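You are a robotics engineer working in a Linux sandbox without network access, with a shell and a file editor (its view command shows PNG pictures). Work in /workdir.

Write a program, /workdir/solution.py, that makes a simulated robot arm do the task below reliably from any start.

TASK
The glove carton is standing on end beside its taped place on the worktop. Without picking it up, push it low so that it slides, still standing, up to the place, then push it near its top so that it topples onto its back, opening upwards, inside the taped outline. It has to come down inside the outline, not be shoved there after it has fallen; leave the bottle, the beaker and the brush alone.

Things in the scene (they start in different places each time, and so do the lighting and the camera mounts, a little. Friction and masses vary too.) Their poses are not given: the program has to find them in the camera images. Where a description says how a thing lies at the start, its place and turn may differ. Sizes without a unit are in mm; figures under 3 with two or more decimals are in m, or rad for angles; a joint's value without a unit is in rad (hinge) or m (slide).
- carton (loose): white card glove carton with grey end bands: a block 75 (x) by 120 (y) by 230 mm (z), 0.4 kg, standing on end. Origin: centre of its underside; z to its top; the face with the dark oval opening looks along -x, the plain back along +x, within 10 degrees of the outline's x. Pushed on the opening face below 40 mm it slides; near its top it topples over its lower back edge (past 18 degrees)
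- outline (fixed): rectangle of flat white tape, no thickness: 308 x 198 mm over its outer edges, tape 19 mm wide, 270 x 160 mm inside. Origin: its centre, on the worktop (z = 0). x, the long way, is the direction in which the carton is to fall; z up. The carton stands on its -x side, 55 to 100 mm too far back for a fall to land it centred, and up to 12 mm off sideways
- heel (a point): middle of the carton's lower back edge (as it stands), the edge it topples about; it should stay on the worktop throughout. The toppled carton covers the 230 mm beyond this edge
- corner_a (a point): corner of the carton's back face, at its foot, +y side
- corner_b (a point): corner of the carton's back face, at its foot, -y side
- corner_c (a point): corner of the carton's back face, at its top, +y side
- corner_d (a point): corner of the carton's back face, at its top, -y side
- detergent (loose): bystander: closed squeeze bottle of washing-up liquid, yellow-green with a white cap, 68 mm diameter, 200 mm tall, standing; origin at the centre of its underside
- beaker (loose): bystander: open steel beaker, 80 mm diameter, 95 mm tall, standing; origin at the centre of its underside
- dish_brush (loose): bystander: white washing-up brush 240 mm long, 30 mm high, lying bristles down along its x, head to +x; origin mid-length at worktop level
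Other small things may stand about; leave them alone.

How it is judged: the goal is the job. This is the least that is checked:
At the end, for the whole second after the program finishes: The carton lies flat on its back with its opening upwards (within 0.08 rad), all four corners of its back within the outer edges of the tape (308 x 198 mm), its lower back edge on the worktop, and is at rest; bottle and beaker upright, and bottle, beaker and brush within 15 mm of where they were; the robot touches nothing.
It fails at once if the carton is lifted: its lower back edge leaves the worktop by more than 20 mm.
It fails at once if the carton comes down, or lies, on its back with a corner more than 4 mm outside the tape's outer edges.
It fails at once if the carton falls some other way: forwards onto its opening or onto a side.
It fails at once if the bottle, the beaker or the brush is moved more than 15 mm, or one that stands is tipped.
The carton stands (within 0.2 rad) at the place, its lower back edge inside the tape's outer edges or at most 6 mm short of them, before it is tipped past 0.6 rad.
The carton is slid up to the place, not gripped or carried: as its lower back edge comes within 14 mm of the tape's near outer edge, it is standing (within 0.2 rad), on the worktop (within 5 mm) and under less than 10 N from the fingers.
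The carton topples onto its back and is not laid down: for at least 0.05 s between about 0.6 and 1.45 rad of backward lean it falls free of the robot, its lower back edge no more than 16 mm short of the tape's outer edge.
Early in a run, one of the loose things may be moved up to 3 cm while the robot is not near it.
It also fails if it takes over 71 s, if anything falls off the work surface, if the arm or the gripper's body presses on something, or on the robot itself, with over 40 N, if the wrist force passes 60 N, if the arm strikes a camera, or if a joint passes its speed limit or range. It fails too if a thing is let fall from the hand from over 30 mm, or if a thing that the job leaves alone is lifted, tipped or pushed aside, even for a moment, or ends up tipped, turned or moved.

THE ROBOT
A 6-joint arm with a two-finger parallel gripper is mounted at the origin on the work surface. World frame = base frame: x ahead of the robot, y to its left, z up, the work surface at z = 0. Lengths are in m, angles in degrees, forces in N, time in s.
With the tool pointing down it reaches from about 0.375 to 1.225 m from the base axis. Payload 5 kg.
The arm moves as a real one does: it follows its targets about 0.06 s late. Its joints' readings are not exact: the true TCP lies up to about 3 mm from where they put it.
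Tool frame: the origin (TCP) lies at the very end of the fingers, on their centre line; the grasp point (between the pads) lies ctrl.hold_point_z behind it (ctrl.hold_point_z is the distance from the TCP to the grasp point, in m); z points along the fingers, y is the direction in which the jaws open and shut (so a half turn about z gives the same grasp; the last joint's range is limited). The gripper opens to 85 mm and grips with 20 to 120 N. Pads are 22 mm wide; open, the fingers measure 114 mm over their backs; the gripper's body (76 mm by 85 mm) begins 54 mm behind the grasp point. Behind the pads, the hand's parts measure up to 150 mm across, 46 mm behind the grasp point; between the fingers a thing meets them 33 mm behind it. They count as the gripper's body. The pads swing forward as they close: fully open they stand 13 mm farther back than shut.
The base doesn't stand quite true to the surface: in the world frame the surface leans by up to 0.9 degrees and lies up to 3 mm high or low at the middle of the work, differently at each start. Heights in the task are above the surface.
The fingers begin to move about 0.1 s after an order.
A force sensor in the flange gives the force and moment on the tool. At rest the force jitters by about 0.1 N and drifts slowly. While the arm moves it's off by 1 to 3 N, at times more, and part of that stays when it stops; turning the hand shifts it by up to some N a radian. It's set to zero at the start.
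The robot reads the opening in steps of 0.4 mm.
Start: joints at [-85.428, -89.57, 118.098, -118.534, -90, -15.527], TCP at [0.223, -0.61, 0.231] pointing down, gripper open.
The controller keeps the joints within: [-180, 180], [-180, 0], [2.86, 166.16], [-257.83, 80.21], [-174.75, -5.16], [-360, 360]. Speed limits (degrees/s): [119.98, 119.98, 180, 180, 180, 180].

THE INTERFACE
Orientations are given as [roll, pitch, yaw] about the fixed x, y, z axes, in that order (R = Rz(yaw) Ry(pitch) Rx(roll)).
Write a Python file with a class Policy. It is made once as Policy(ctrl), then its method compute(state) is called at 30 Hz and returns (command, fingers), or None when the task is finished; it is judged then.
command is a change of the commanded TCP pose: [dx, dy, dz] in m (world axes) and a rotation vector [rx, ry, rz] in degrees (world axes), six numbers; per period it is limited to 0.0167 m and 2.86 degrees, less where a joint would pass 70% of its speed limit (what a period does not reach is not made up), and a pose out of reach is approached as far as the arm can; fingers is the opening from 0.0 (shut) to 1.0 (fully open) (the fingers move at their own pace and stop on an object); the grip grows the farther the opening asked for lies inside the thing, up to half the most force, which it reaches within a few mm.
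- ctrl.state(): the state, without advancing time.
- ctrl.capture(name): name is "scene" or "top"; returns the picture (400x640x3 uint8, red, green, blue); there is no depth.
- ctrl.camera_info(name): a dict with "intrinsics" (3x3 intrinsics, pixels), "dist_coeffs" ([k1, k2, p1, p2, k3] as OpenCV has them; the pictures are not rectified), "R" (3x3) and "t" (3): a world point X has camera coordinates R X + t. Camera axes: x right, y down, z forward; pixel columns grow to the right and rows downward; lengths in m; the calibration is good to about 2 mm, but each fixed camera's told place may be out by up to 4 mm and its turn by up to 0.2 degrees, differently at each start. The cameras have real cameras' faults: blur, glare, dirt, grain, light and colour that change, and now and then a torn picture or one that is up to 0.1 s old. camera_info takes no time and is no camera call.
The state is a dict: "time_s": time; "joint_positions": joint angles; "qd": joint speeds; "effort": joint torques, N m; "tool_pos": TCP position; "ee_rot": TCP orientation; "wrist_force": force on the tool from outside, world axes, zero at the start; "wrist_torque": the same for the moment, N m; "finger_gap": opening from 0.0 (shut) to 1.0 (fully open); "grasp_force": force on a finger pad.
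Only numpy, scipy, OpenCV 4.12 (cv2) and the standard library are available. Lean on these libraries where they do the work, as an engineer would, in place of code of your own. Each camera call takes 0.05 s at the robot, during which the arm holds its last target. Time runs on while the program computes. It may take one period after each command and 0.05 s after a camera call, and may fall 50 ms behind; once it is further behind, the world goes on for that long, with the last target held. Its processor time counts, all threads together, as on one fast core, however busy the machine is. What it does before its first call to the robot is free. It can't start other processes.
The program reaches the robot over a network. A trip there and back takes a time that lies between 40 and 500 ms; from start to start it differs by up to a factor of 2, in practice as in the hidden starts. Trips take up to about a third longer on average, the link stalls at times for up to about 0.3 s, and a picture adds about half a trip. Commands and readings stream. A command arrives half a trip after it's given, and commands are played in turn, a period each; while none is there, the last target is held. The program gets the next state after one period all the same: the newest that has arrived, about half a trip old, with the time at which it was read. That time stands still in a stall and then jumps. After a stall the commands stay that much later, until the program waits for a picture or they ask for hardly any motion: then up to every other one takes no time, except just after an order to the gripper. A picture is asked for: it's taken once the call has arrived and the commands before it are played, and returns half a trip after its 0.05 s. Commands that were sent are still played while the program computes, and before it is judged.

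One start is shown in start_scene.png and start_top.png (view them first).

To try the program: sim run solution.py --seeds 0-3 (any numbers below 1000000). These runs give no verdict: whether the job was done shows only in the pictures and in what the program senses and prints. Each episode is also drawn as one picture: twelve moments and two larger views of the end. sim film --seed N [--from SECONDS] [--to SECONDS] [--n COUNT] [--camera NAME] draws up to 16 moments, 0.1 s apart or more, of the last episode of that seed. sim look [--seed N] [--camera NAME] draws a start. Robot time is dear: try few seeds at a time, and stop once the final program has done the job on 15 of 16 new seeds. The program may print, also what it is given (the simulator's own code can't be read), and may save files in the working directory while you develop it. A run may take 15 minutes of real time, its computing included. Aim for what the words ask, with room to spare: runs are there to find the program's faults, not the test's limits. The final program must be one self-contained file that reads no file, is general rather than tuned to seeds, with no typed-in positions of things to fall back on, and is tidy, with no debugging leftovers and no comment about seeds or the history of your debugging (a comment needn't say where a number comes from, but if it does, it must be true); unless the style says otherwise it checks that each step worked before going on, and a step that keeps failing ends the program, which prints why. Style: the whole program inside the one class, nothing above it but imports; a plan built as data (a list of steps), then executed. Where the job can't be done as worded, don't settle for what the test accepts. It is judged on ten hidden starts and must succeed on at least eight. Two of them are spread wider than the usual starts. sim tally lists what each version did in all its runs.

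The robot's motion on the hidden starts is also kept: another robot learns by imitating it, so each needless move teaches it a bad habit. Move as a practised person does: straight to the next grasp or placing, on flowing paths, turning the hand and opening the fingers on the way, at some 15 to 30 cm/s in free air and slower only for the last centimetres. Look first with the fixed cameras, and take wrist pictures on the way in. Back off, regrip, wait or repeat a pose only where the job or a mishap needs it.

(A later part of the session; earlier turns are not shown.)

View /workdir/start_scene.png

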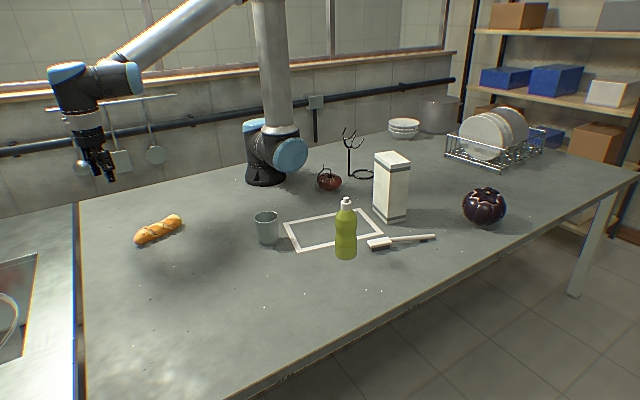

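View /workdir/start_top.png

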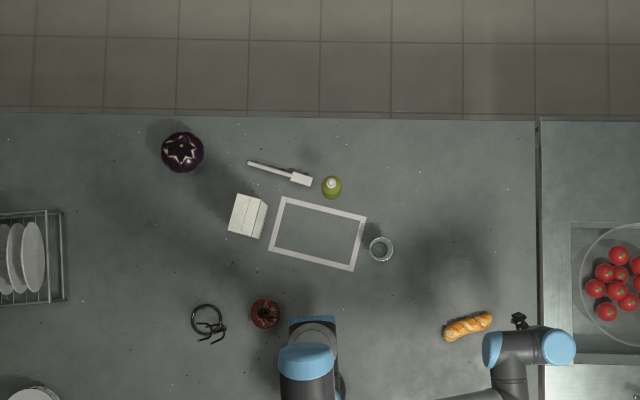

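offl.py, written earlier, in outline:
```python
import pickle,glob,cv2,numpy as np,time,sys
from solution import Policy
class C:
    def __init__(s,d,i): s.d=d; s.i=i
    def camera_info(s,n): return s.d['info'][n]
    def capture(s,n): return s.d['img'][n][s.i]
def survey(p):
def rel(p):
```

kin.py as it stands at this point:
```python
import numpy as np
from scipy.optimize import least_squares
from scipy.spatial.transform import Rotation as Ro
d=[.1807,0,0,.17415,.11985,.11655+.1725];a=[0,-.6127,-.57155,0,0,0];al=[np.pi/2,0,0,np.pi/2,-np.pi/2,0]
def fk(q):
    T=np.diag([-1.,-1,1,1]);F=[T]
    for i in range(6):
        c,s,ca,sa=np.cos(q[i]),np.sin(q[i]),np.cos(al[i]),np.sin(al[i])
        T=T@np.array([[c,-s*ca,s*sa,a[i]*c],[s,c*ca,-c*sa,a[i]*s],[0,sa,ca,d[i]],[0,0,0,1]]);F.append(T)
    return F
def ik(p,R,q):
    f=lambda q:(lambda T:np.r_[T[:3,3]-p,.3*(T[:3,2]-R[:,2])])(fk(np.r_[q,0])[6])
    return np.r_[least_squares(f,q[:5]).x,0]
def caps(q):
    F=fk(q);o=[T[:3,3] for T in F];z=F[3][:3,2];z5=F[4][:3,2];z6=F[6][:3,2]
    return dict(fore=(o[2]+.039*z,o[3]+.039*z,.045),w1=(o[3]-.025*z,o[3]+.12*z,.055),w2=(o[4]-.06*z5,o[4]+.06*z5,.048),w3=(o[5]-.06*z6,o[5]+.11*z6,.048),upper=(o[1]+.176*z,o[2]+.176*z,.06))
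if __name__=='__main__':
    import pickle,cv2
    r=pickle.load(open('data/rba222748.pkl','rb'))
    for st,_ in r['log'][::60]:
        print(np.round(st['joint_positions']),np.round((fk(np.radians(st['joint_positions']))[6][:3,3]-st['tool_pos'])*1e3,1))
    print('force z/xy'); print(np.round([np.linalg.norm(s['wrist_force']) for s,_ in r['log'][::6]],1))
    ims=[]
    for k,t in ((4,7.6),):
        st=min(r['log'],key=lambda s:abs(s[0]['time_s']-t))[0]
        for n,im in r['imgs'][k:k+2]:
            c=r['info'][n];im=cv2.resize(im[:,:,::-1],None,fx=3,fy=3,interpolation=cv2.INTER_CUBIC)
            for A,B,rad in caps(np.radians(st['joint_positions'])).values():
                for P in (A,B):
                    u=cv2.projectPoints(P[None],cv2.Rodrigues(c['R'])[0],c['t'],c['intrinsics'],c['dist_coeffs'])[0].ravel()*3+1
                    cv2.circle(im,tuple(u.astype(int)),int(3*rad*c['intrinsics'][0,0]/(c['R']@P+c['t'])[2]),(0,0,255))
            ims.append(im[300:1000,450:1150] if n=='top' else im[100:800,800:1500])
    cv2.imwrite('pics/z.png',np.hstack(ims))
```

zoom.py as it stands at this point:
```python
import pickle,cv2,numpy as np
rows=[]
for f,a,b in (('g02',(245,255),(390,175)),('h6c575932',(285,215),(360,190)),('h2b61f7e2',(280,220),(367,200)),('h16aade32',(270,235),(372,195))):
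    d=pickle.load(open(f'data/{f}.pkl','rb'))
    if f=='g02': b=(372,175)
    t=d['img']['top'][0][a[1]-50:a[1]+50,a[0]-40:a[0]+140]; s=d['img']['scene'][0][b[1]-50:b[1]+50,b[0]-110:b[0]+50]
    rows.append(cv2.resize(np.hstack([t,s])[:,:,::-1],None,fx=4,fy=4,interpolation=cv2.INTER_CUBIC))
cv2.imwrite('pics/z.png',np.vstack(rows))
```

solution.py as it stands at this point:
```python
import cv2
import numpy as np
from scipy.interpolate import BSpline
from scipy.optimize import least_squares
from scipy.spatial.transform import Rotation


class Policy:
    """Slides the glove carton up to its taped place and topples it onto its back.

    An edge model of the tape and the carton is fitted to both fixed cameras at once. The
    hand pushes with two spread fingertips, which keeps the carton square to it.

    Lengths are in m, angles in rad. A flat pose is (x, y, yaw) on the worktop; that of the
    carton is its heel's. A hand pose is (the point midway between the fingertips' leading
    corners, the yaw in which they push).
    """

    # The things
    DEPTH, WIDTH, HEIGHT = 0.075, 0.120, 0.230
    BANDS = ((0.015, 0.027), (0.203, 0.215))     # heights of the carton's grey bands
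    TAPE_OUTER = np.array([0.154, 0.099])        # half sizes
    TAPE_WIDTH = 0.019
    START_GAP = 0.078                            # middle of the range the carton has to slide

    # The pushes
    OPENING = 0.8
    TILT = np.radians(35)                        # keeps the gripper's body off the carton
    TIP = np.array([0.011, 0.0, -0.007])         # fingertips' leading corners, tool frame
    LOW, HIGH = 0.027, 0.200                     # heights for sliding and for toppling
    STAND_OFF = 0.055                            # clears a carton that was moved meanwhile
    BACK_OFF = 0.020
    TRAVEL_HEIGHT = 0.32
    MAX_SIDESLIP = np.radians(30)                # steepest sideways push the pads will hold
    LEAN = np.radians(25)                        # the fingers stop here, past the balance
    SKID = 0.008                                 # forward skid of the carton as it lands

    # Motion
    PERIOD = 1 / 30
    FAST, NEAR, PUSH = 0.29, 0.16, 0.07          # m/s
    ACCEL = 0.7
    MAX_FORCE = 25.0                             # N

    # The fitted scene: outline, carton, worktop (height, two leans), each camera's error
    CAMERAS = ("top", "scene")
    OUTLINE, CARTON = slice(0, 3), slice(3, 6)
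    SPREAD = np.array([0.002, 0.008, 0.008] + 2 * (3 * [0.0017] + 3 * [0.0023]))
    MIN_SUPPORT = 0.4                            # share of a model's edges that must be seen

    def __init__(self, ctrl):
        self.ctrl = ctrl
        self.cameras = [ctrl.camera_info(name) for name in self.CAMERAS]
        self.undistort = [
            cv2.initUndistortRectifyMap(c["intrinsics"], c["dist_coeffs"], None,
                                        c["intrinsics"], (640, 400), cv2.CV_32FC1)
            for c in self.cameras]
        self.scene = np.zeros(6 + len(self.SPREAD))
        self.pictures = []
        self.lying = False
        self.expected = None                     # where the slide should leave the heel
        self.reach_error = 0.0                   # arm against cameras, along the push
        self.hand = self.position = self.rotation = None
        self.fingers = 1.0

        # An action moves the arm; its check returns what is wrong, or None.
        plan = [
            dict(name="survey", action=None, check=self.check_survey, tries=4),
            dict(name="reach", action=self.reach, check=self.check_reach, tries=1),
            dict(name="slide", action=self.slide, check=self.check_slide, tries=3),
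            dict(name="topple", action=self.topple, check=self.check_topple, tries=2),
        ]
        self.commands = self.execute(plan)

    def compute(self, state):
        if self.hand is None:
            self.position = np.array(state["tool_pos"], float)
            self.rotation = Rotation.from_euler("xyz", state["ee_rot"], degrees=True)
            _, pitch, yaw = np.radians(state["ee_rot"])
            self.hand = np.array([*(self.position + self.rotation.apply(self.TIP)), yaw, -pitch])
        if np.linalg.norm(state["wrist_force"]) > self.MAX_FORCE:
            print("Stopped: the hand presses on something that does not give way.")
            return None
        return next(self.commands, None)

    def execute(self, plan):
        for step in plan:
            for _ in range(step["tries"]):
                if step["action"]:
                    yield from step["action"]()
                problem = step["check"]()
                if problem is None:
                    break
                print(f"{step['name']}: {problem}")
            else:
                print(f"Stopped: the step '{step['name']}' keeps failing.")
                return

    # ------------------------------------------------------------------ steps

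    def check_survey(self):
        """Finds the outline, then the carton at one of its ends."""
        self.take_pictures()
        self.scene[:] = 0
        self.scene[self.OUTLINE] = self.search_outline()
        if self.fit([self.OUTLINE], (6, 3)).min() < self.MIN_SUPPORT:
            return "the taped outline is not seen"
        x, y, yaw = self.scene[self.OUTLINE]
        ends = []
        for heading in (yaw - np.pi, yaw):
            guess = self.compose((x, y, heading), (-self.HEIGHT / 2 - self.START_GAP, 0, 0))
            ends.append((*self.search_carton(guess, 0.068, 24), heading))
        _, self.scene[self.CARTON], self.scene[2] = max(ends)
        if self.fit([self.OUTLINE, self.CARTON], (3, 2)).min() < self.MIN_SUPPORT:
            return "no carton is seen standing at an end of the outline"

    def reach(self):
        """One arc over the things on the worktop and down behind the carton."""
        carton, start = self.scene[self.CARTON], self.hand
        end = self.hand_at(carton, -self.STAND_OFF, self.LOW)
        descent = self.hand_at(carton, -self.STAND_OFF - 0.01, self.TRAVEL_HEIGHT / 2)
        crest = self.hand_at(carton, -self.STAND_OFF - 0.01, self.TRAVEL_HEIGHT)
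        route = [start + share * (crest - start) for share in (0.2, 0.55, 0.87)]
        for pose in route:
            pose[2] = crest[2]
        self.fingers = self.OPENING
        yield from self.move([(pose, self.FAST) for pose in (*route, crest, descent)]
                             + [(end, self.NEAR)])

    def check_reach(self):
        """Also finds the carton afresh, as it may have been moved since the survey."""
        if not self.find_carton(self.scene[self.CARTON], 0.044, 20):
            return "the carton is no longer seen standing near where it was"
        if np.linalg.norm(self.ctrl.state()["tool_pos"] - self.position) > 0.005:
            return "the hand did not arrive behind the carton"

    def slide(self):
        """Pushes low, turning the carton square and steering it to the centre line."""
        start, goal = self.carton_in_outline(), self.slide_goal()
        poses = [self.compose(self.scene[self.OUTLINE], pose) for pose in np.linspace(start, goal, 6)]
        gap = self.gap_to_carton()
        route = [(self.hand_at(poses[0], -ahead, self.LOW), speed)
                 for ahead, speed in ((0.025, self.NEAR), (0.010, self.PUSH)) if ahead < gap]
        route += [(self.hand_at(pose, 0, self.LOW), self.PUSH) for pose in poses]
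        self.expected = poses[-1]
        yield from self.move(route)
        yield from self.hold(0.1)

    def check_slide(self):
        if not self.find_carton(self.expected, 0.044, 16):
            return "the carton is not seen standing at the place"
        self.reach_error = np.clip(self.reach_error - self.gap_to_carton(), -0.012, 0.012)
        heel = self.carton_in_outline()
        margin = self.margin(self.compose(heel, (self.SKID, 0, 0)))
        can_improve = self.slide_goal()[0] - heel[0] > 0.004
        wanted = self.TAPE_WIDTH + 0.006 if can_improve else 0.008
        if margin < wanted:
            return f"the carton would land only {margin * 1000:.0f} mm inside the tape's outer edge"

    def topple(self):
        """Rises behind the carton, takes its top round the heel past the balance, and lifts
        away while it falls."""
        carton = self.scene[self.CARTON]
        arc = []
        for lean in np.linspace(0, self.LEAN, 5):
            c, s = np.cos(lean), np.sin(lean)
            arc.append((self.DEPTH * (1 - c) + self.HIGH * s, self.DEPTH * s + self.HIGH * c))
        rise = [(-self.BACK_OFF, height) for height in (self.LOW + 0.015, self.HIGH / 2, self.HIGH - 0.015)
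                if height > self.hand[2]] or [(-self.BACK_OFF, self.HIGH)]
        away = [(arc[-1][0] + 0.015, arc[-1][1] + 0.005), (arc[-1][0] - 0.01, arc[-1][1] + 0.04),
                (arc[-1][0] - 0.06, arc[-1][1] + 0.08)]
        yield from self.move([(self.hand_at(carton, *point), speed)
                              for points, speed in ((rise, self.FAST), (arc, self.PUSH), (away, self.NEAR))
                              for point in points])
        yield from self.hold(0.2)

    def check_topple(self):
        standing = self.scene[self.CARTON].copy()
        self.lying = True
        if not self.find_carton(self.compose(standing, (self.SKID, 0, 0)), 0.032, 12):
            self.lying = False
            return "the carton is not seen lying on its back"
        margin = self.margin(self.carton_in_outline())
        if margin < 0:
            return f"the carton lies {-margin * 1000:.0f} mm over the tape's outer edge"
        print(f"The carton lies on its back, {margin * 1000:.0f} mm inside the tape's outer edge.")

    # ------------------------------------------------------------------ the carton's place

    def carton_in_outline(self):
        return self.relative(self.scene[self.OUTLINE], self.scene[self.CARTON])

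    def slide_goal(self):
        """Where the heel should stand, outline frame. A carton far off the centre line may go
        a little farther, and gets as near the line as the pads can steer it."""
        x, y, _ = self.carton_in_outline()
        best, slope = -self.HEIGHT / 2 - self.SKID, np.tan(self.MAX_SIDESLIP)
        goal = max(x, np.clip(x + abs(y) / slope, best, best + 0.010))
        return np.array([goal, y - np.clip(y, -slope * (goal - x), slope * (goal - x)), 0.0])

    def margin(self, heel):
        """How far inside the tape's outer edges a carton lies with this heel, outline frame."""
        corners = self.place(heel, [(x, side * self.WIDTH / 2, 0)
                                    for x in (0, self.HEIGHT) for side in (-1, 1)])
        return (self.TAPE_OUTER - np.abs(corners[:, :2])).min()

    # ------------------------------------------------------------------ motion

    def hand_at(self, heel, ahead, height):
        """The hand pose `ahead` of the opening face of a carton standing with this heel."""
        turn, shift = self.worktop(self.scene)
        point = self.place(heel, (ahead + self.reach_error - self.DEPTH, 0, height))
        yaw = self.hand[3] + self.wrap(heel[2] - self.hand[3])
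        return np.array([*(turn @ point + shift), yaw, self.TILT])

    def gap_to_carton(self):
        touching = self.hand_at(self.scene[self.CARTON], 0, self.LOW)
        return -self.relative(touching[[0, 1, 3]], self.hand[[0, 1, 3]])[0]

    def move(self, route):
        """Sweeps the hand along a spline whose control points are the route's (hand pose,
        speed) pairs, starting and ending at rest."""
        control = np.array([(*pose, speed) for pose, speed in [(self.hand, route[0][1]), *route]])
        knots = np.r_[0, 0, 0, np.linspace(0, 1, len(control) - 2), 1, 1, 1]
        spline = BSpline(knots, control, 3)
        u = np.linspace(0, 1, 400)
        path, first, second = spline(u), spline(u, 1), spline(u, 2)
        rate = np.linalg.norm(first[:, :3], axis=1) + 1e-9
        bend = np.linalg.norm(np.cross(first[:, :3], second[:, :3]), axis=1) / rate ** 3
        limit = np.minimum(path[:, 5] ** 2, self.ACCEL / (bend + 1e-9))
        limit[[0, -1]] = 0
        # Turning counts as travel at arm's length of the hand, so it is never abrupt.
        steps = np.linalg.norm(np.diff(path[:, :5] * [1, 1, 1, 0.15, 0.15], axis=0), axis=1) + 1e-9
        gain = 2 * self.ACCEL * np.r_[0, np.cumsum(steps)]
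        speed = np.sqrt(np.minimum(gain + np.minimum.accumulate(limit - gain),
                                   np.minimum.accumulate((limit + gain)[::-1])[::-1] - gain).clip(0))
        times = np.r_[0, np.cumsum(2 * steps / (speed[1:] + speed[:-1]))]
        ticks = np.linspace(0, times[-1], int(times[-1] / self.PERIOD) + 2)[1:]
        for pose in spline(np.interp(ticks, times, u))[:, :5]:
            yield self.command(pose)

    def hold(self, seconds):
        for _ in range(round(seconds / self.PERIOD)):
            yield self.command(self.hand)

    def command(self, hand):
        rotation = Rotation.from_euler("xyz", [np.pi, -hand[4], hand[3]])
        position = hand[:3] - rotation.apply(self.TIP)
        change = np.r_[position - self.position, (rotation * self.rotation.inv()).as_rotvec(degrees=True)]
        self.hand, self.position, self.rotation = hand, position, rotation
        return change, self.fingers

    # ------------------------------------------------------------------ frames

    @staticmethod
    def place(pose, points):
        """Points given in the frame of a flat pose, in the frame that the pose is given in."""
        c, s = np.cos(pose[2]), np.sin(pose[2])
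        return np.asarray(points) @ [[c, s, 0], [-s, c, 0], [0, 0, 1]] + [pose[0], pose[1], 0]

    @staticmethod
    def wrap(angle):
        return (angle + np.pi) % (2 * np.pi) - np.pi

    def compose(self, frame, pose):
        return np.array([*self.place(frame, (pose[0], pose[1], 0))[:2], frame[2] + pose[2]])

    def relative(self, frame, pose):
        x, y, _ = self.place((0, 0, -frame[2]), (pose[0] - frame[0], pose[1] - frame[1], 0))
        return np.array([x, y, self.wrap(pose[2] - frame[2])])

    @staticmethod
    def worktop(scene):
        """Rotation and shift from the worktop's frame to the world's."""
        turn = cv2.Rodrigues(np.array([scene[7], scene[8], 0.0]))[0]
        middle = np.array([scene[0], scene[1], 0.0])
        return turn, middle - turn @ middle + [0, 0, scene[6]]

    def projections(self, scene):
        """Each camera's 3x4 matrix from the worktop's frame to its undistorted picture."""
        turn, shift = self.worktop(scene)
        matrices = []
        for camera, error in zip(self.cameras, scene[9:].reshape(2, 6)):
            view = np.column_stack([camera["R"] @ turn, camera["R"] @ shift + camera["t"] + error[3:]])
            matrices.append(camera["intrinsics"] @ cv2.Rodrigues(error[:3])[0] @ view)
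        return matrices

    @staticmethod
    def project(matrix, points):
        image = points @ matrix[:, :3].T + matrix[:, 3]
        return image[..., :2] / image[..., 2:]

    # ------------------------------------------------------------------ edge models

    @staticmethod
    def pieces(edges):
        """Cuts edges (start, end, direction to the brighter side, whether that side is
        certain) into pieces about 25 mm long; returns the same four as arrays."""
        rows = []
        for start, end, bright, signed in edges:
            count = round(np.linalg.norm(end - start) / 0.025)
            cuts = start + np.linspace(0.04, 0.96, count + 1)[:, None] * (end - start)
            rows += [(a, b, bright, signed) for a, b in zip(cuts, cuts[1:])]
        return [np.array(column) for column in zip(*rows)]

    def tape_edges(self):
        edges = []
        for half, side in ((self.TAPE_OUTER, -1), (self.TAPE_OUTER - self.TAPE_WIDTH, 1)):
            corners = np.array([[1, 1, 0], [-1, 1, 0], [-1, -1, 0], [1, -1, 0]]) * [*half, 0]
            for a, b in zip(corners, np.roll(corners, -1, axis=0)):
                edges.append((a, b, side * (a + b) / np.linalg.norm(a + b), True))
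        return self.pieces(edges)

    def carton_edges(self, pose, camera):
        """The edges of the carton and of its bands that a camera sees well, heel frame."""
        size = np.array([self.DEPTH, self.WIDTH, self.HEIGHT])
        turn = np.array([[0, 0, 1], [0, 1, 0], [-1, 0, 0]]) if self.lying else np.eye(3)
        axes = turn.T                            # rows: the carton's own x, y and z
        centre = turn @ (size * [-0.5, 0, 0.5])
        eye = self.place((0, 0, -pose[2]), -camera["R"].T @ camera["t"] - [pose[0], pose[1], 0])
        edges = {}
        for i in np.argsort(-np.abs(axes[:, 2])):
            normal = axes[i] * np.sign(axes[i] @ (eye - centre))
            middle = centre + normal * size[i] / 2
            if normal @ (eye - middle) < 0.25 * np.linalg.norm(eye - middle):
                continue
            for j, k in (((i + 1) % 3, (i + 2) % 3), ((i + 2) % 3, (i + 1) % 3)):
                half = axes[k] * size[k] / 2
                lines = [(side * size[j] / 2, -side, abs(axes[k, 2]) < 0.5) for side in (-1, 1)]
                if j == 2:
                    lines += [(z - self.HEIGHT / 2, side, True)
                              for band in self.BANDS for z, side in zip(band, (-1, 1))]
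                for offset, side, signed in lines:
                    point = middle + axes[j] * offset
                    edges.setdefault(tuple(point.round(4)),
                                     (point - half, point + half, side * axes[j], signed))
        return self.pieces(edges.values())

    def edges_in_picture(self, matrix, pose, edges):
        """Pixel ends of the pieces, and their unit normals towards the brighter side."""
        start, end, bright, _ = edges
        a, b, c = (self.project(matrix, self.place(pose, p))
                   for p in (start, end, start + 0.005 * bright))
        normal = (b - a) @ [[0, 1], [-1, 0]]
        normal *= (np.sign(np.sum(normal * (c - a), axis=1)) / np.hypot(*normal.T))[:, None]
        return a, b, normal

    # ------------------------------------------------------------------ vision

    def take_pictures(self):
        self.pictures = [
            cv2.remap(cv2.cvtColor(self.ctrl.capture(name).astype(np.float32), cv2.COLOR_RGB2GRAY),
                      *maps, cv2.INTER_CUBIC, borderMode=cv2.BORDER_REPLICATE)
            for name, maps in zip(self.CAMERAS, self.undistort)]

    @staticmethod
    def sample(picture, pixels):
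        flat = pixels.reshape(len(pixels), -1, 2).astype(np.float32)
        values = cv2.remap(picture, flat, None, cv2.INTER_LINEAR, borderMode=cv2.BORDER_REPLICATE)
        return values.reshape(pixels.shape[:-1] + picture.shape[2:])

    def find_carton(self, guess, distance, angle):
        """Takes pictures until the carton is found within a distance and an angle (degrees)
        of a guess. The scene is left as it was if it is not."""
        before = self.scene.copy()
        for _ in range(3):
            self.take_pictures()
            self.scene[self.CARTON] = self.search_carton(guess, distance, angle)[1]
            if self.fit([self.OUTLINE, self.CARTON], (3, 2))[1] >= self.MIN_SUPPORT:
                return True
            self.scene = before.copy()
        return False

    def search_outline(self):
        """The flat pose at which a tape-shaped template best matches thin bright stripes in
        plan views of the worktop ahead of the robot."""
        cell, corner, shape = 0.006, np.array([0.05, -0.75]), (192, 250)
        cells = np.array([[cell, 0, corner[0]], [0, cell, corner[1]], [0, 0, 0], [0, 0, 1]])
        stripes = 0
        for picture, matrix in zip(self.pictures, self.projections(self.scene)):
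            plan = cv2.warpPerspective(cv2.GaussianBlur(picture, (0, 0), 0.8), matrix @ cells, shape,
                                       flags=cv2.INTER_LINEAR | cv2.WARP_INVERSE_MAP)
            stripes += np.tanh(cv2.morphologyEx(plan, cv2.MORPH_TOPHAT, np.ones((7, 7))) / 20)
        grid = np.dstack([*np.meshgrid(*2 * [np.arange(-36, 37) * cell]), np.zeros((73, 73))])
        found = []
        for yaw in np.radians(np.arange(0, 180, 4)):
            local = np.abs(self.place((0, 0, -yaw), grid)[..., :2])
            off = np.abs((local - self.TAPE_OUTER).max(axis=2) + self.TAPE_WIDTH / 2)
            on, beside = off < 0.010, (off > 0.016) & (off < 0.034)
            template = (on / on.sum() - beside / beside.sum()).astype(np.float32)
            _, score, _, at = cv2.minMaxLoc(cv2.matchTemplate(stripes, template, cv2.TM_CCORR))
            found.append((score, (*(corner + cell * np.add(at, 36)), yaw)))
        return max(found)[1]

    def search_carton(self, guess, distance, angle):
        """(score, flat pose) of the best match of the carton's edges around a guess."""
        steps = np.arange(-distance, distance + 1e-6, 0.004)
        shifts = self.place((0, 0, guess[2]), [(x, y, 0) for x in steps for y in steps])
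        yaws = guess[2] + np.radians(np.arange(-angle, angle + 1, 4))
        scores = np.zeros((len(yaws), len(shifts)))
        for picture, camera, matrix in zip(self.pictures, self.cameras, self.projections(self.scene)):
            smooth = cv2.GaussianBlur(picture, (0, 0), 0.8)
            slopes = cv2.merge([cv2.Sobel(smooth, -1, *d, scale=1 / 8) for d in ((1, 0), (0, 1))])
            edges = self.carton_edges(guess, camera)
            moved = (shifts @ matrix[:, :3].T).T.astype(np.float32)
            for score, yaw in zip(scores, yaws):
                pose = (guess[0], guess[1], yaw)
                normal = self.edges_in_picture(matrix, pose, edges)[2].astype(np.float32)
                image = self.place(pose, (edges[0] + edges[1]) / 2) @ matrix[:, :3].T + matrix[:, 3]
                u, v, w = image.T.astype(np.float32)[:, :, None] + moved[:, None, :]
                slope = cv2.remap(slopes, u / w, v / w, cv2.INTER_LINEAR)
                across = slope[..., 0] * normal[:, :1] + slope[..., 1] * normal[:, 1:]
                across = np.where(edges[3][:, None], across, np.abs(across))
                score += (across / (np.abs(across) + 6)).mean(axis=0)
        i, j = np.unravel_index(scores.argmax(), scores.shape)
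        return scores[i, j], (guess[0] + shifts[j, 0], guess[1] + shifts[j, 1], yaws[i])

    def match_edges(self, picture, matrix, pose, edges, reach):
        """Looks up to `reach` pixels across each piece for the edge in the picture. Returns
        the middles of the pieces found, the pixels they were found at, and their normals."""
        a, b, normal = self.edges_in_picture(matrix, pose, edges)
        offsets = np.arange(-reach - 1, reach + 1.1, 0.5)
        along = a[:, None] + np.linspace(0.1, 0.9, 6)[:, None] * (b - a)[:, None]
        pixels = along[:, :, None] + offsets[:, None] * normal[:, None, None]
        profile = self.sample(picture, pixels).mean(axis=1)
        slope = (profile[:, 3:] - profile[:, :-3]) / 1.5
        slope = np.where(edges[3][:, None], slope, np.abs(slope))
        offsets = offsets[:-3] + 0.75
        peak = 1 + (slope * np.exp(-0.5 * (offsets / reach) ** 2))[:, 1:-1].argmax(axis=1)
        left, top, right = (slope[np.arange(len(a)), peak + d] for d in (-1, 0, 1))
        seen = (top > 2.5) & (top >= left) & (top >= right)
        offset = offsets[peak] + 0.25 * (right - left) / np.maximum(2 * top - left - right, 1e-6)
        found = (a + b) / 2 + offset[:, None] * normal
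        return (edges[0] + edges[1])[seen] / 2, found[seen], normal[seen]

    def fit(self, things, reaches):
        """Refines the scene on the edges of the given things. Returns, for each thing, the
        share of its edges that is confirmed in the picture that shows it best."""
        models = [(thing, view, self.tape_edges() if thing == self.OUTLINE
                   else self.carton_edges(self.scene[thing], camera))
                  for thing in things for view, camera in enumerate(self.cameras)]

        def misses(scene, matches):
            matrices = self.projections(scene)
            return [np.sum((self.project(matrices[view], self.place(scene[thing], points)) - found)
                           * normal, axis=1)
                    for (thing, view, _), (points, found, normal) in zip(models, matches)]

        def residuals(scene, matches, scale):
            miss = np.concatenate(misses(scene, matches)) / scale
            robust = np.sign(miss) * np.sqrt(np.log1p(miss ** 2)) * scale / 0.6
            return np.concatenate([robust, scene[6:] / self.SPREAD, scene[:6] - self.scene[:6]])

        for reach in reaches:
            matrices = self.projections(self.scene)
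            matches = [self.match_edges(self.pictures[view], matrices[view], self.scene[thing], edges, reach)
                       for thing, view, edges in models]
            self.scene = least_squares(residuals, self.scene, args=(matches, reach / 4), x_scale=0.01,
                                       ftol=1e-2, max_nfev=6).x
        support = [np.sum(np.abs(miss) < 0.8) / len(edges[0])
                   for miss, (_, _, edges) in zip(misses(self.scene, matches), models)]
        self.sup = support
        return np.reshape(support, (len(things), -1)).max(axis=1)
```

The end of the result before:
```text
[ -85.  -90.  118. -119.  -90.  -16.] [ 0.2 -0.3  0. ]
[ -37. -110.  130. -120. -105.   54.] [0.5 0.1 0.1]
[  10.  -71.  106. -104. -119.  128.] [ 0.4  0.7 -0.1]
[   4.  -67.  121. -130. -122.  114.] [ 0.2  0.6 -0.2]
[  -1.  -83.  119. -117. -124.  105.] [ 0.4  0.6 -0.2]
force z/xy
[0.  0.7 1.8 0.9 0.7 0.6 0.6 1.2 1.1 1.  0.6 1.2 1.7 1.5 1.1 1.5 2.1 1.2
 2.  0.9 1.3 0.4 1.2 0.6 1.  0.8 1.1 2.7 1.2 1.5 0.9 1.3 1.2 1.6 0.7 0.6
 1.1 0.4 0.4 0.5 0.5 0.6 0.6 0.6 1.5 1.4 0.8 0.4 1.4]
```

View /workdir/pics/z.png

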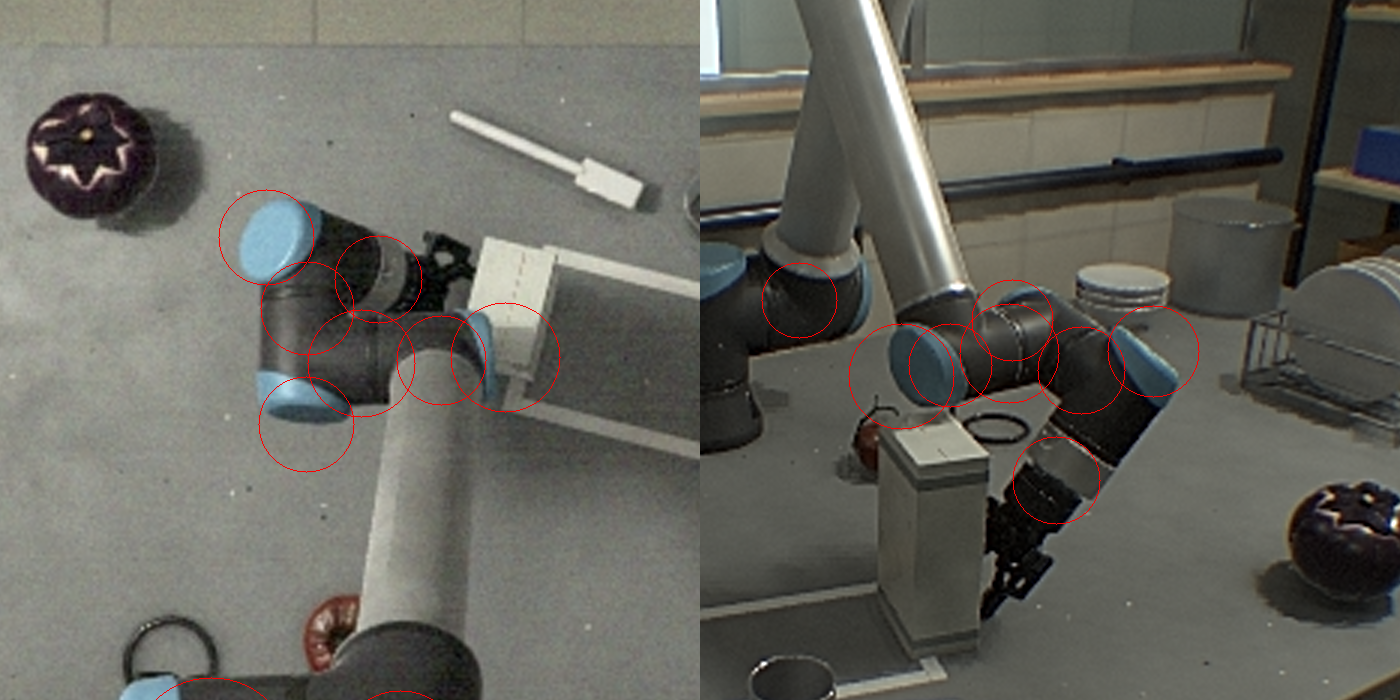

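```bash
cd /workdir; sed -i 's/w1=(o\[3\]-.025\*z,o\[3\]+.12\*z,.055)/w1=(o[3]+.005*z,o[3]+.17*z,.052)/' kin.py; cat > clr.py <<'E'
from kin import *
np.set_printoptions(linewidth=200,suppress=True)
def clear(face,yaw,t,h=.027):
    R=Ro.from_euler('xyz',[180,-t,yaw],degrees=True).as_matrix()
    p=np.r_[face,h]-R@[.011,0,-.007]; q=ik(p,R,np.radians([4,-67,121,-130,-122,0]))
    Y=Ro.from_euler('z',yaw,degrees=True).as_matrix(); best=9; tree=9
    for n,(A,B,r) in caps(q).items():
        P=np.linspace(A,B,30); L=(P-np.r_[face,0])@Y
        best=min(best,np.linalg.norm(np.maximum(abs(L-[.0375,0,.115])-[.0375,.06,.115],0),axis=1).min()-r)
    return best*1e3
for t in (35,40,45,50):
    print('tilt',t,' carton yaw ->',list(range(-125,-54,10)))
    for face in ((.40,.1),(.40,.3),(.55,.03),(.55,.2),(.55,.38),(.72,.05),(.72,.3)):
        print(face,np.round([clear(face,y,t) for y in range(-125,-54,10)]))
E
python3 clr.py
```

```text
tilt 35  carton yaw -> [-125, -115, -105, -95, -85, -75, -65, -55]
(0.4, 0.1) [21. 14.  5. -6. -4. 15. 44. 60.]
(0.4, 0.3) [35. 29. 23. 17.  8. -2. -7.  8.]
(0.55, 0.03) [14.  5. -6. -3. 17. 46. 60. 60.]
(0.55, 0.2) [26. 19. 12.  2. -8.  2. 26. 56.]
(0.55, 0.38) [35. 28. 23. 16.  7. -4. -5. 13.]
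(0.72, 0.05) [15.  6. -5. -5. 15. 43. 60. 60.]
(0.72, 0.3) [28. 22. 14.  5. -6. -3. 18. 47.]
tilt 40  carton yaw -> [-125, -115, -105, -95, -85, -75, -65, -55]
(0.4, 0.1) [ 14.   7.  -2. -13. -17.   8.  42.  71.]
(0.4, 0.3) [ 37.  24.  17.  10.   1. -10. -19.   0.]
(0.55, 0.03) [  7.  -3. -15. -15.  12.  47.  71.  71.]
(0.55, 0.2) [ 19.  12.   4.  -6. -19.  -8.  23.  57.]
(0.55, 0.38) [ 37.  24.  16.   9.  -1. -13. -17.   8.]
(0.72, 0.05) [  8.  -2. -14. -16.  11.  45.  71.  71.]
(0.72, 0.3) [ 23.  15.   7.  -3. -16. -13.  16.  49.]
tilt 45  carton yaw -> [-125, -115, -105, -95, -85, -75, -65, -55]
(0.4, 0.1) [  9.   0.  -9. -21. -25.   6.  42.  77.]
(0.4, 0.3) [ 44.  26.  12.   3.  -7. -18. -27.  -2.]
(0.55, 0.03) [ -0. -11. -23. -21.  13.  49.  81.  81.]
(0.55, 0.2) [ 17.   6.  -3. -14. -26. -11.  25.  60.]
(0.55, 0.38) [ 44.  25.  11.   1.  -9. -21. -23.  10.]
(0.72, 0.05) [  1. -10. -22. -21.  13.  49.  81.  81.]
(0.72, 0.3) [ 23.   9.  -1. -11. -24. -17.  19.  54.]
tilt 50  carton yaw -> [-125, -115, -105, -95, -85, -75, -65, -55]
(0.4, 0.1) [ 11.   0. -10. -19. -20.   8.  43.  79.]
(0.4, 0.3) [ 55.  34.  15.   3.  -8. -18. -22.   2.]
(0.55, 0.03) [ -1. -12. -21. -16.  17.  53.  86.  91.]
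(0.55, 0.2) [ 22.   7.  -4. -15. -22.  -6.  29.  64.]
(0.55, 0.38) [ 55.  32.  13.   1. -10. -20. -17.  15.]
(0.72, 0.05) [  0. -11. -21. -15.  18.  54.  87.  91.]
(0.72, 0.3) [ 29.  11.  -1. -13. -22. -10.  24.  59.]
```

```bash
cd /workdir; cat > clr.py <<'E'
from kin import *
np.set_printoptions(linewidth=200,suppress=True)
def clear(face,yaw,t,roll,h=.027):
    R=Ro.from_euler('xyxz',[180,-t,roll,yaw][:3][:0] or [180,-t,roll,yaw],degrees=True).as_matrix() if 0 else (Ro.from_euler('xz',[roll,yaw],degrees=True)*Ro.from_euler('xy',[180,-t],degrees=True)).as_matrix()
    p=np.r_[face,h]-R@[.011,0,-.007]; q=ik(p,R,np.radians([4,-67,121,-130,-122,0]))
    Y=Ro.from_euler('z',yaw,degrees=True).as_matrix(); best=9
    for n,(A,B,r) in caps(q).items():
        P=np.linspace(A,B,30); L=(P-np.r_[face,0])@Y
        best=min(best,np.linalg.norm(np.maximum(abs(L-[.0375,0,.115])-[.0375,.06,.115],0),axis=1).min()-r)
    return best*1e3
if __name__=='__main__':
  for t in (30,33,36):
    print('tilt',t,' carton yaw ->',list(range(-125,-54,10)))
    for roll in (-15,-10,-5,0,5,10,15):
        print('%4d'%roll,*[np.round([clear(face,y,t,roll) for y in range(-125,-54,10)]).astype(int) for face in ((.42,.15),(.55,.2),(.7,.1))])
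E
python3 clr.py
```

```text
tilt 30  carton yaw -> [-125, -115, -105, -95, -85, -75, -65, -55]
 -15 [37 34 30 24 17  8  0  9] [38 35 31 25 18  9  1  8] [35 30 25 17  8  0 11 36]
 -10 [36 32 27 20 12  4  7 24] [37 33 28 22 14  4  6 22] [33 28 21 12  4  7 25 48]
  -5 [34 29 22 15  6  6 19 41] [35 30 24 16  7  5 17 39] [30 23 15  6  6 20 42 48]
   0 [30 24 16  7  3 15 34 48] [31 25 18  9  2 13 32 48] [24 17  7  3 15 35 48 48]
   5 [24 17  8 -1  6 28 48 48] [26 18 10  0  5 25 48 48] [17  8 -1  7 29 48 48 48]
  10 [17  9 -1 -4 16 43 48 48] [19 10  0 -5 14 41 48 48] [ 9 -2 -3 17 45 48 48 48]
  15 [  9  -1 -11   0  29  48  48  48] [ 10   0 -11  -1  27  48  48  48] [ -1 -11   3  32  48  48  48  48]
tilt 33  carton yaw -> [-125, -115, -105, -95, -85, -75, -65, -55]
 -15 [34 30 25 19 12  2 -6  7] [35 31 26 20 13  3 -6  6] [31 26 20 11  1 -6 11 41]
 -10 [32 28 23 16  7 -3  1 22] [34 29 24 17  8 -2  0 21] [29 23 16  7 -3  2 26 55]
  -5 [30 25 19 11  1 -1 13 40] [31 26 20 12  2 -2 12 38] [26 19 10  0  0 16 42 55]
   0 [27 21 13  4 -4  7 30 55] [28 22 14  5 -4  6 28 55] [21 13  3 -4  9 32 55 55]
   5 [22 14  5 -5 -1 21 48 55] [23 16  7 -4 -2 19 45 55] [15  5 -6  1 23 50 55 55]
  10 [ 16   7  -4 -10   8  37  55  55] [ 17   8  -3 -10   7  35  55  55] [ 7 -5 -9 12 40 55 55 55]
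  15 [  8  -2 -14  -7  22  54  55  55] [  9  -1 -13  -7  20  52  55  55] [ -3 -15  -3  26  55  55  55  55]
tilt 36  carton yaw -> [-125, -115, -105, -95, -85, -75, -65, -55]
 -15 [ 31  25  20  14   6  -4 -11   8] [ 34  26  21  15   7  -4 -11   8] [ 26  21  14   5  -6 -10  14  47]
 -10 [29 24 18 11  2 -9 -4 23] [30 25 19 12  2 -9 -4 22] [ 25  19  11   1 -10  -1  28  62]
  -5 [26 21 15  6 -4 -9  9 40] [28 22 16  7 -4 -9  9 38] [22 15  5 -6 -7 14 44 62]
   0 [ 23  17   9  -1 -10   0  26  58] [ 24  18  10   0 -10   0  25  56] [ 17   9  -2 -10   3  30  61  62]
   5 [19 11  2 -9 -8 14 43 62] [20 12  3 -8 -9 13 42 62] [ 11   1 -10  -6  18  48  62  62]
  10 [ 13   4  -6 -16   1  30  61  62] [ 14   5  -6 -16   0  30  60  62] [  4  -8 -15   6  35  62  62  62]
  15 [  6  -4 -16 -14  14  47  62  62] [  7  -3 -16 -14  14  46  62  62] [ -5 -18  -9  21  52  62  62  62]
```

```bash
cd /workdir; cat > clr2.py <<'E'
from kin import *
np.set_printoptions(linewidth=200,suppress=True)
def clear(face,yaw,t,roll,h,back):
    R=(Ro.from_euler('xz',[roll,yaw],degrees=True)*Ro.from_euler('xy',[180,-t],degrees=True)).as_matrix()
    p=np.r_[face,h]-R@[.011,0,-back]; q=ik(p,R,np.radians([4,-67,121,-130,-122,0]))
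    Y=Ro.from_euler('z',yaw,degrees=True).as_matrix(); best=9
    for n,(A,B,r) in caps(q).items():
        P=np.linspace(A,B,30); L=(P-np.r_[face,0])@Y
        best=min(best,np.linalg.norm(np.maximum(abs(L-[.0375,0,.115])-[.0375,.065,.115],0),axis=1).min()-r)
    return best*1e3
print(list(range(-110,-54,5)))
for t,roll,h,b in ((35,0,.027,.007),(30,0,.033,.005),(28,0,.033,.005),(27,0,.033,.005),(26,0,.033,.005),(27,-6,.033,.005),(27,-10,.033,.005),(27,8,.033,.005)):
    print(t,roll,h,np.round([clear((.55,.2),y,t,roll,h,b) for y in range(-110,-54,5)]).astype(int),'body %.1f'%((72.7-b*1e3)*np.sin(np.radians(t))-27*np.cos(np.radians(t))))
E
python3 clr2.py
python3 - <<'E'
import pickle,cv2,numpy as np
r=pickle.load(open('/workdir/data/rba222748.pkl','rb'))
a=r['imgs'][3][1][140:260,340:460]; b=r['imgs'][7][1][70:190,290:410]
cv2.imwrite('/workdir/pics/z.png',cv2.resize((255*(np.hstack([a,b])[:,:,::-1]/255)**.5).astype(np.uint8),None,fx=6,fy=6,interpolation=cv2.INTER_CUBIC))
E
```

View /workdir/pics/z.png

```text
[-110, -105, -100, -95, -90, -85, -80, -75, -70, -65, -60, -55]
35 0 0.027 [16 12  7  2 -4 -9 -9 -2  8 21 35 51] body 15.6
30 0 0.033 [29 25 21 17 12  8  9 14 21 30 41 49] body 10.5
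28 0 0.033 [31 27 23 19 14 12 13 19 25 33 43 43] body 7.9
27 0 0.033 [32 28 25 20 16 14 16 21 27 35 41 41] body 6.7
26 0 0.033 [33 29 26 21 17 16 18 23 29 36 38 38] body 5.4
27 -6 0.033 [39 36 33 29 25 21 17 16 17 21 27 36] body 6.7
27 -10 0.033 [41 40 37 34 30 26 22 18 15 15 19 25] body 6.7
27 8 0.033 [19 14  9  7  9 17 27 38 41 41 41 41] body 6.7
```

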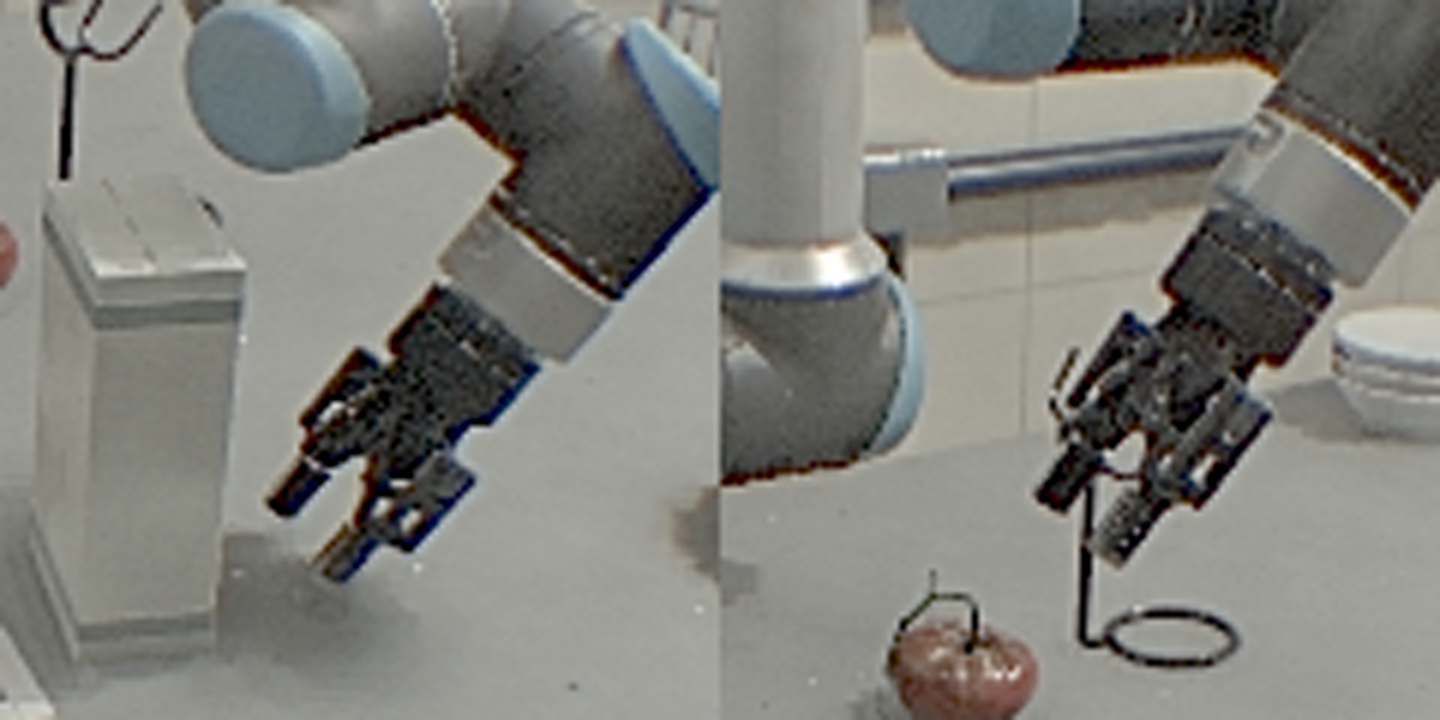

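```bash
cd /workdir; python3 - <<'E'
s=open('solution.py').read()
s=s.replace("OPENING = 0.8\n","OPENING = 0.72\n").replace("""    TILT = np.radians(35)                        # keeps the gripper's body off the carton
""","""    # With less tilt the gripper's body nears the carton's face; with more, the wrist its top.
    TILT = np.radians(27)
""").replace("0.0, -0.007]","0.0, -0.005]").replace("0.027, 0.200","0.033, 0.200").replace("SKID = 0.008","SKID = 0.005")
open('solution.py','w').write(s)
import pickle,cv2,numpy as np,glob
ims=[]
for f in ('g00','hae74117d','he852daea'):
    d=pickle.load(open(f'data/{f}.pkl','rb')); row=[]
    for n in ('top','scene'):
        c=d['info'][n]; pr=lambda P:cv2.projectPoints(np.array([P],float),cv2.Rodrigues(c['R'])[0],c['t'],c['intrinsics'],c['dist_coeffs'])[0].ravel()
        o=pr((.22,.33,.11)).astype(int)-50
        im=cv2.resize(d['img'][n][0][o[1]:o[1]+100,o[0]:o[0]+100,::-1],None,fx=5,fy=5,interpolation=cv2.INTER_CUBIC)
        for z in (0,.1,.2,.25): cv2.circle(im,tuple(((pr((.2,.3,z))-o+.5)*5).astype(int)),3,(0,0,255),-1)
        row.append(im)
    ims.append(np.vstack(row))
cv2.imwrite('pics/z.png',np.hstack(ims))
E
```

View /workdir/pics/z.png

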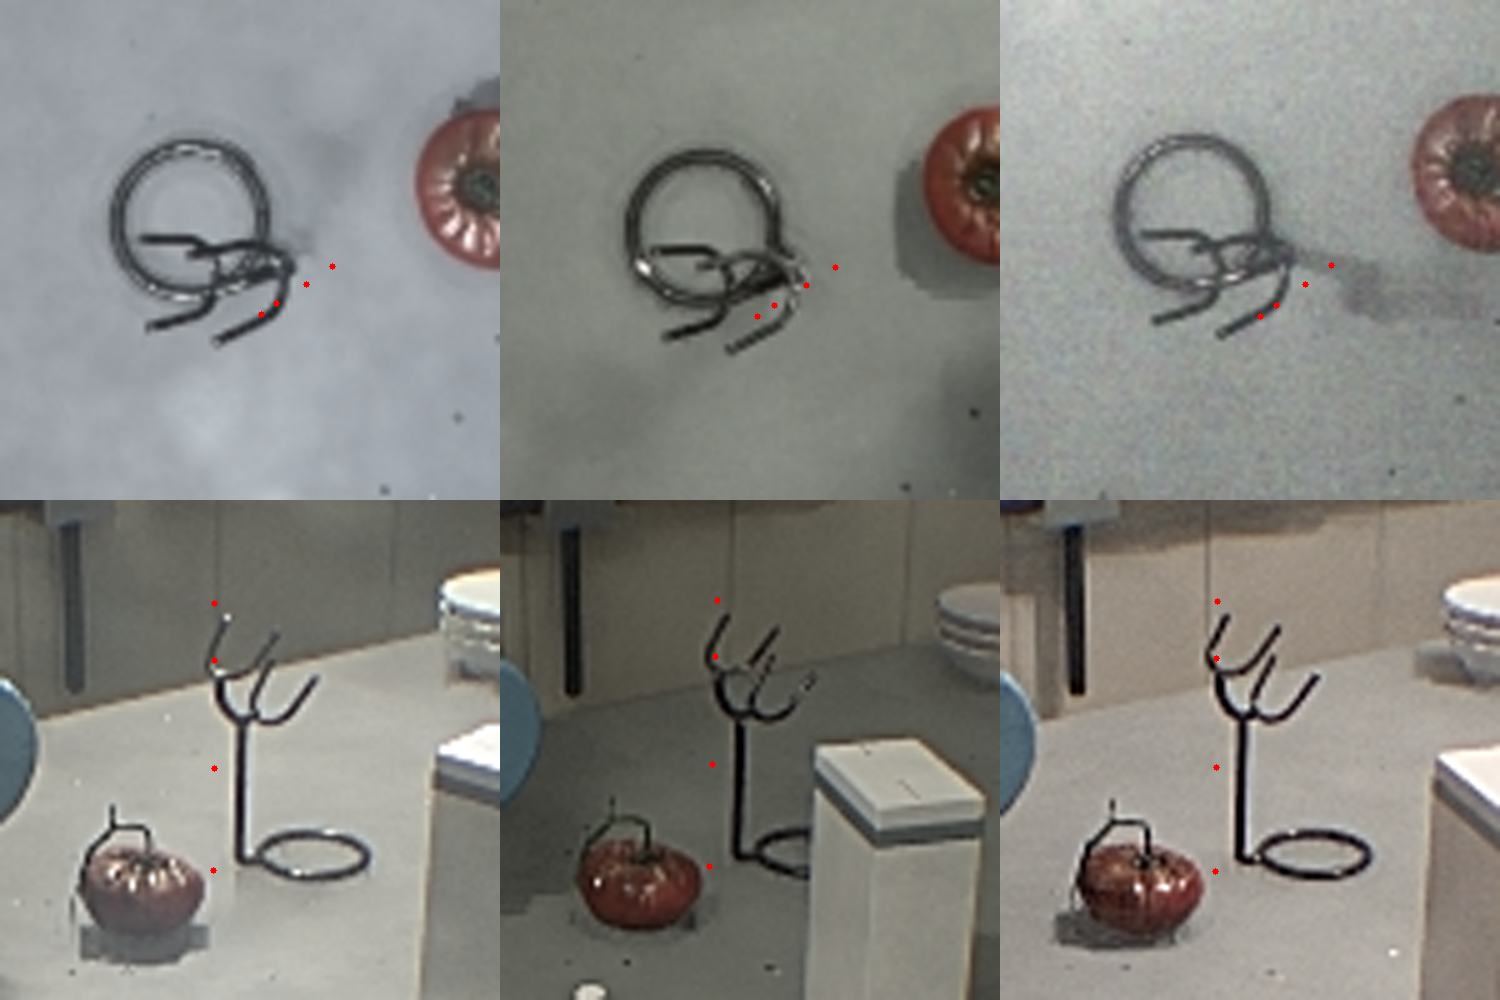

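```bash
cd /workdir; cat > mc.py <<'E'
from offl import *
from kin import *
import sys
d0=pickle.load(open('data/g02.pkl','rb')); rng=np.random.default_rng(0); rows=[]
W=float(sys.argv[1])
def box(P,c,h): return np.linalg.norm(np.maximum(abs(P-c)-h,0),axis=1).min()
for k in range(150):
    p=Policy(C(d0,0)); p.commands=iter([]); p.compute(d0['st'])
    u=lambda m,h:m+h*W*rng.uniform(-1,1)
    o=np.array([u(.53,.1),u(-.06,.1),np.radians(u(-90,17))]); rel_=(u(-.193,.023),u(0,.012),np.radians(u(0,10)))
    p.scene[:3]=o; p.scene[3:6]=p.compose(o,rel_); q=np.radians(d0['st']['joint_positions']); m=[9,9,9]; qs=[]
    for g in (p.reach,p.slide):
        for i,_ in enumerate(g()):
            if i%8 and p.hand[2]>.034 or i%3: continue
            q=ik(p.position,p.rotation.as_matrix(),q); qs.append(np.degrees(q)); cs=caps(q); z=p.rotation.as_matrix()[:,2]; y=p.rotation.as_matrix()[:,1]
            c=p.scene[3:6] if p.gap_to_carton()>0 or g==p.reach else p.compose(p.hand[[0,1,3]],(.075,0,0))
            for n,(A,B,r) in {**cs,'g':(p.position-.08*z,p.position-.17*z,.042),'k':(p.position-.065*z-.055*y,p.position-.065*z+.055*y,.02)}.items():
                P=np.linspace(A,B,20)
                m[0]=min(m[0],box(P,[.22,.343,.1175],[.04,.043,.1175])-r); m[1]=min(m[1],np.linalg.norm(P-[.805,.47,.06],axis=1).min()-.075-r)
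                if n in cs: m[2]=min(m[2],box(p.place((0,0,-c[2]),P-[c[0],c[1],0]),[-.0375,0,.115],[.0375,.06,.115])-r)
    qs=np.array(qs); rows.append([*o[:2]*1e3,np.degrees(o[2]),np.degrees(rel_[2]),*np.array(m)*1e3,qs[:,2].max()])
R=np.array(rows)
for j,n in ((4,'stand'),(5,'aubergine'),(6,'carton')): print(n,np.percentile(R[:,j],[0,2,5,20,50])); print(R[np.argsort(R[:,j])[:4]])
print('elbow max',R[:,7].max())
E
OMP_NUM_THREADS=1 python3 mc.py 1 > a.txt & OMP_NUM_THREADS=1 python3 mc.py 1.35 > b.txt; wait; cat a.txt b.txt
```

```text
stand [ 0.96  2.33  7.29 20.38 69.54]
[[464.62 -42.72 -74.41   1.49   0.96 312.3   15.28 147.97]
 [545.54 -39.55 -74.28   4.88   1.41 254.81  17.32 140.88]
 [550.77 -56.97 -78.69   8.69   1.45 252.28  22.71 139.92]
 [553.08 -83.26 -73.09   3.01   2.35 275.63  30.64 143.31]]
aubergine [ 17.83  54.96  70.54 120.11 186.04]
[[ 600.3    17.81 -104.43   -1.99  114.     17.83   26.78  131.52]
 [ 615.48   33.59 -106.5     9.14  114.26   30.5    24.89  131.4 ]
 [ 596.77   -7.17  -98.73   -1.77  113.45   48.6    20.91  132.21]
 [ 628.81   -3.76  -90.49   -8.26  113.54   55.09   15.32  132.11]]
carton [15.16 15.18 15.18 15.18 15.34]
[[457.31 -97.48 -82.66  -5.22  25.5  301.75  15.16 147.02]
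 [523.96 -94.82 -82.03  -6.9   47.2  245.95  15.17 141.09]
 [604.7  -65.54 -75.97  -7.45  68.95 178.28  15.18 135.72]
 [466.59  32.6  -79.77   2.06  15.52 259.92  15.18 139.41]]
elbow max 153.89111195908842
stand [-29.81  -9.08   1.79  12.71  70.12]
[[ 443.97  -68.19  -67.41   -4.47  -29.81  382.65   15.23  155.65]
 [ 417.61 -107.78  -70.38   -1.09  -21.8   396.44   17.58  158.62]
 [ 441.74  -36.68  -68.96    2.01  -12.53  361.32   16.89  152.67]
 [ 550.98  -32.4   -68.77    6.59   -9.01  284.42   24.41  143.42]]
aubergine [-39.18  12.9   32.17 110.71 192.07]
[[ 624.9    45.04 -109.48   -2.68  115.14  -39.18   31.34  130.31]
 [ 645.4    66.34 -112.27   12.34  115.35  -15.44   27.1   130.23]
 [ 620.14   11.32 -101.79   -2.4   114.39    5.01   24.16  131.22]
 [ 663.39   15.92  -90.66  -11.16  114.56   13.06   15.65  131.11]]
carton [15.18 15.18 15.18 15.19 16.35]
[[ 588.52  -20.57  -84.89    2.01   82.42  138.94   15.18  135.36]
 [ 587.14   32.91  -81.84    1.71   77.31  133.53   15.18  135.7 ]
 [ 634.27   43.24  -87.72    8.14  111.39   78.16   15.18  134.27]
 [ 629.48 -109.68  -89.63   -9.52  114.46  130.86   15.18  131.02]]
elbow max 160.98131298645046
```

```bash
cd /workdir; sed -i 's/w2=(o\[4\]-.06\*z5,o\[4\]+.06\*z5,.048)/w2=(o[4]-.03*z5,o[4]+.13*z5,.048)/' kin.py; python3 - <<'E'
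import pickle,cv2,numpy as np
from scipy.optimize import least_squares
d=pickle.load(open('data/g00.pkl','rb'))
def pr(n,P):
    c=d['info'][n]; return cv2.projectPoints(np.array([P],float),cv2.Rodrigues(c['R'])[0],c['t'],c['intrinsics'],c['dist_coeffs'])[0].ravel()
o={n:pr(n,(.22,.33,.11)).astype(int)-50 for n in('top','scene')}
T=[(216,342),(148,327),(140,237),(190,253)];S=[(227,115),(278,132),(317,177),(272,160)]
for t in T:
  for s in S:
    r=least_squares(lambda P:np.r_[pr('top',P)-(np.array(t)/5-.5+o['top']),pr('scene',P)-(np.array(s)/5-.5+o['scene'])],[.2,.3,.2])
    if r.cost<3: print(t,s,r.x.round(3),round(r.cost,2))
E
OMP_NUM_THREADS=1 python3 mc.py 1 > a.txt & OMP_NUM_THREADS=1 python3 mc.py 1.35 > b.txt; wait; head -5 a.txt b.txt
```

```text
(216, 342) (227, 115) [0.181 0.329 0.231] 0.13
(148, 327) (278, 132) [0.187 0.376 0.209] 0.1
(148, 327) (272, 160) [0.182 0.38  0.181] 0.47
(140, 237) (317, 177) [0.236 0.389 0.178] 0.26
(190, 253) (278, 132) [0.232 0.348 0.225] 0.25
(190, 253) (272, 160) [0.228 0.351 0.198] 2.22
==> a.txt <==
stand [ 0.96  5.04  8.58 24.35 88.79]
[[464.62 -42.72 -74.41   1.49   0.96 312.3   15.28 147.97]
 [553.08 -83.26 -73.09   3.01   3.06 275.63  30.64 143.31]
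 [545.54 -39.55 -74.28   4.88   3.81 254.81  17.32 140.88]
 [466.28 -66.07 -73.27  -3.31   5.07 324.44  15.21 150.03]]

==> b.txt <==
stand [-29.81  -9.08   2.46  16.76  86.43]
[[ 443.97  -68.19  -67.41   -4.47  -29.81  382.65   15.23  155.65]
 [ 417.61 -107.78  -70.38   -1.09  -21.8   396.44   17.58  158.62]
 [ 441.74  -36.68  -68.96    2.01  -12.53  361.32   16.89  152.67]
 [ 550.98  -32.4   -68.77    6.59   -9.01  284.42   24.41  143.42]]
```

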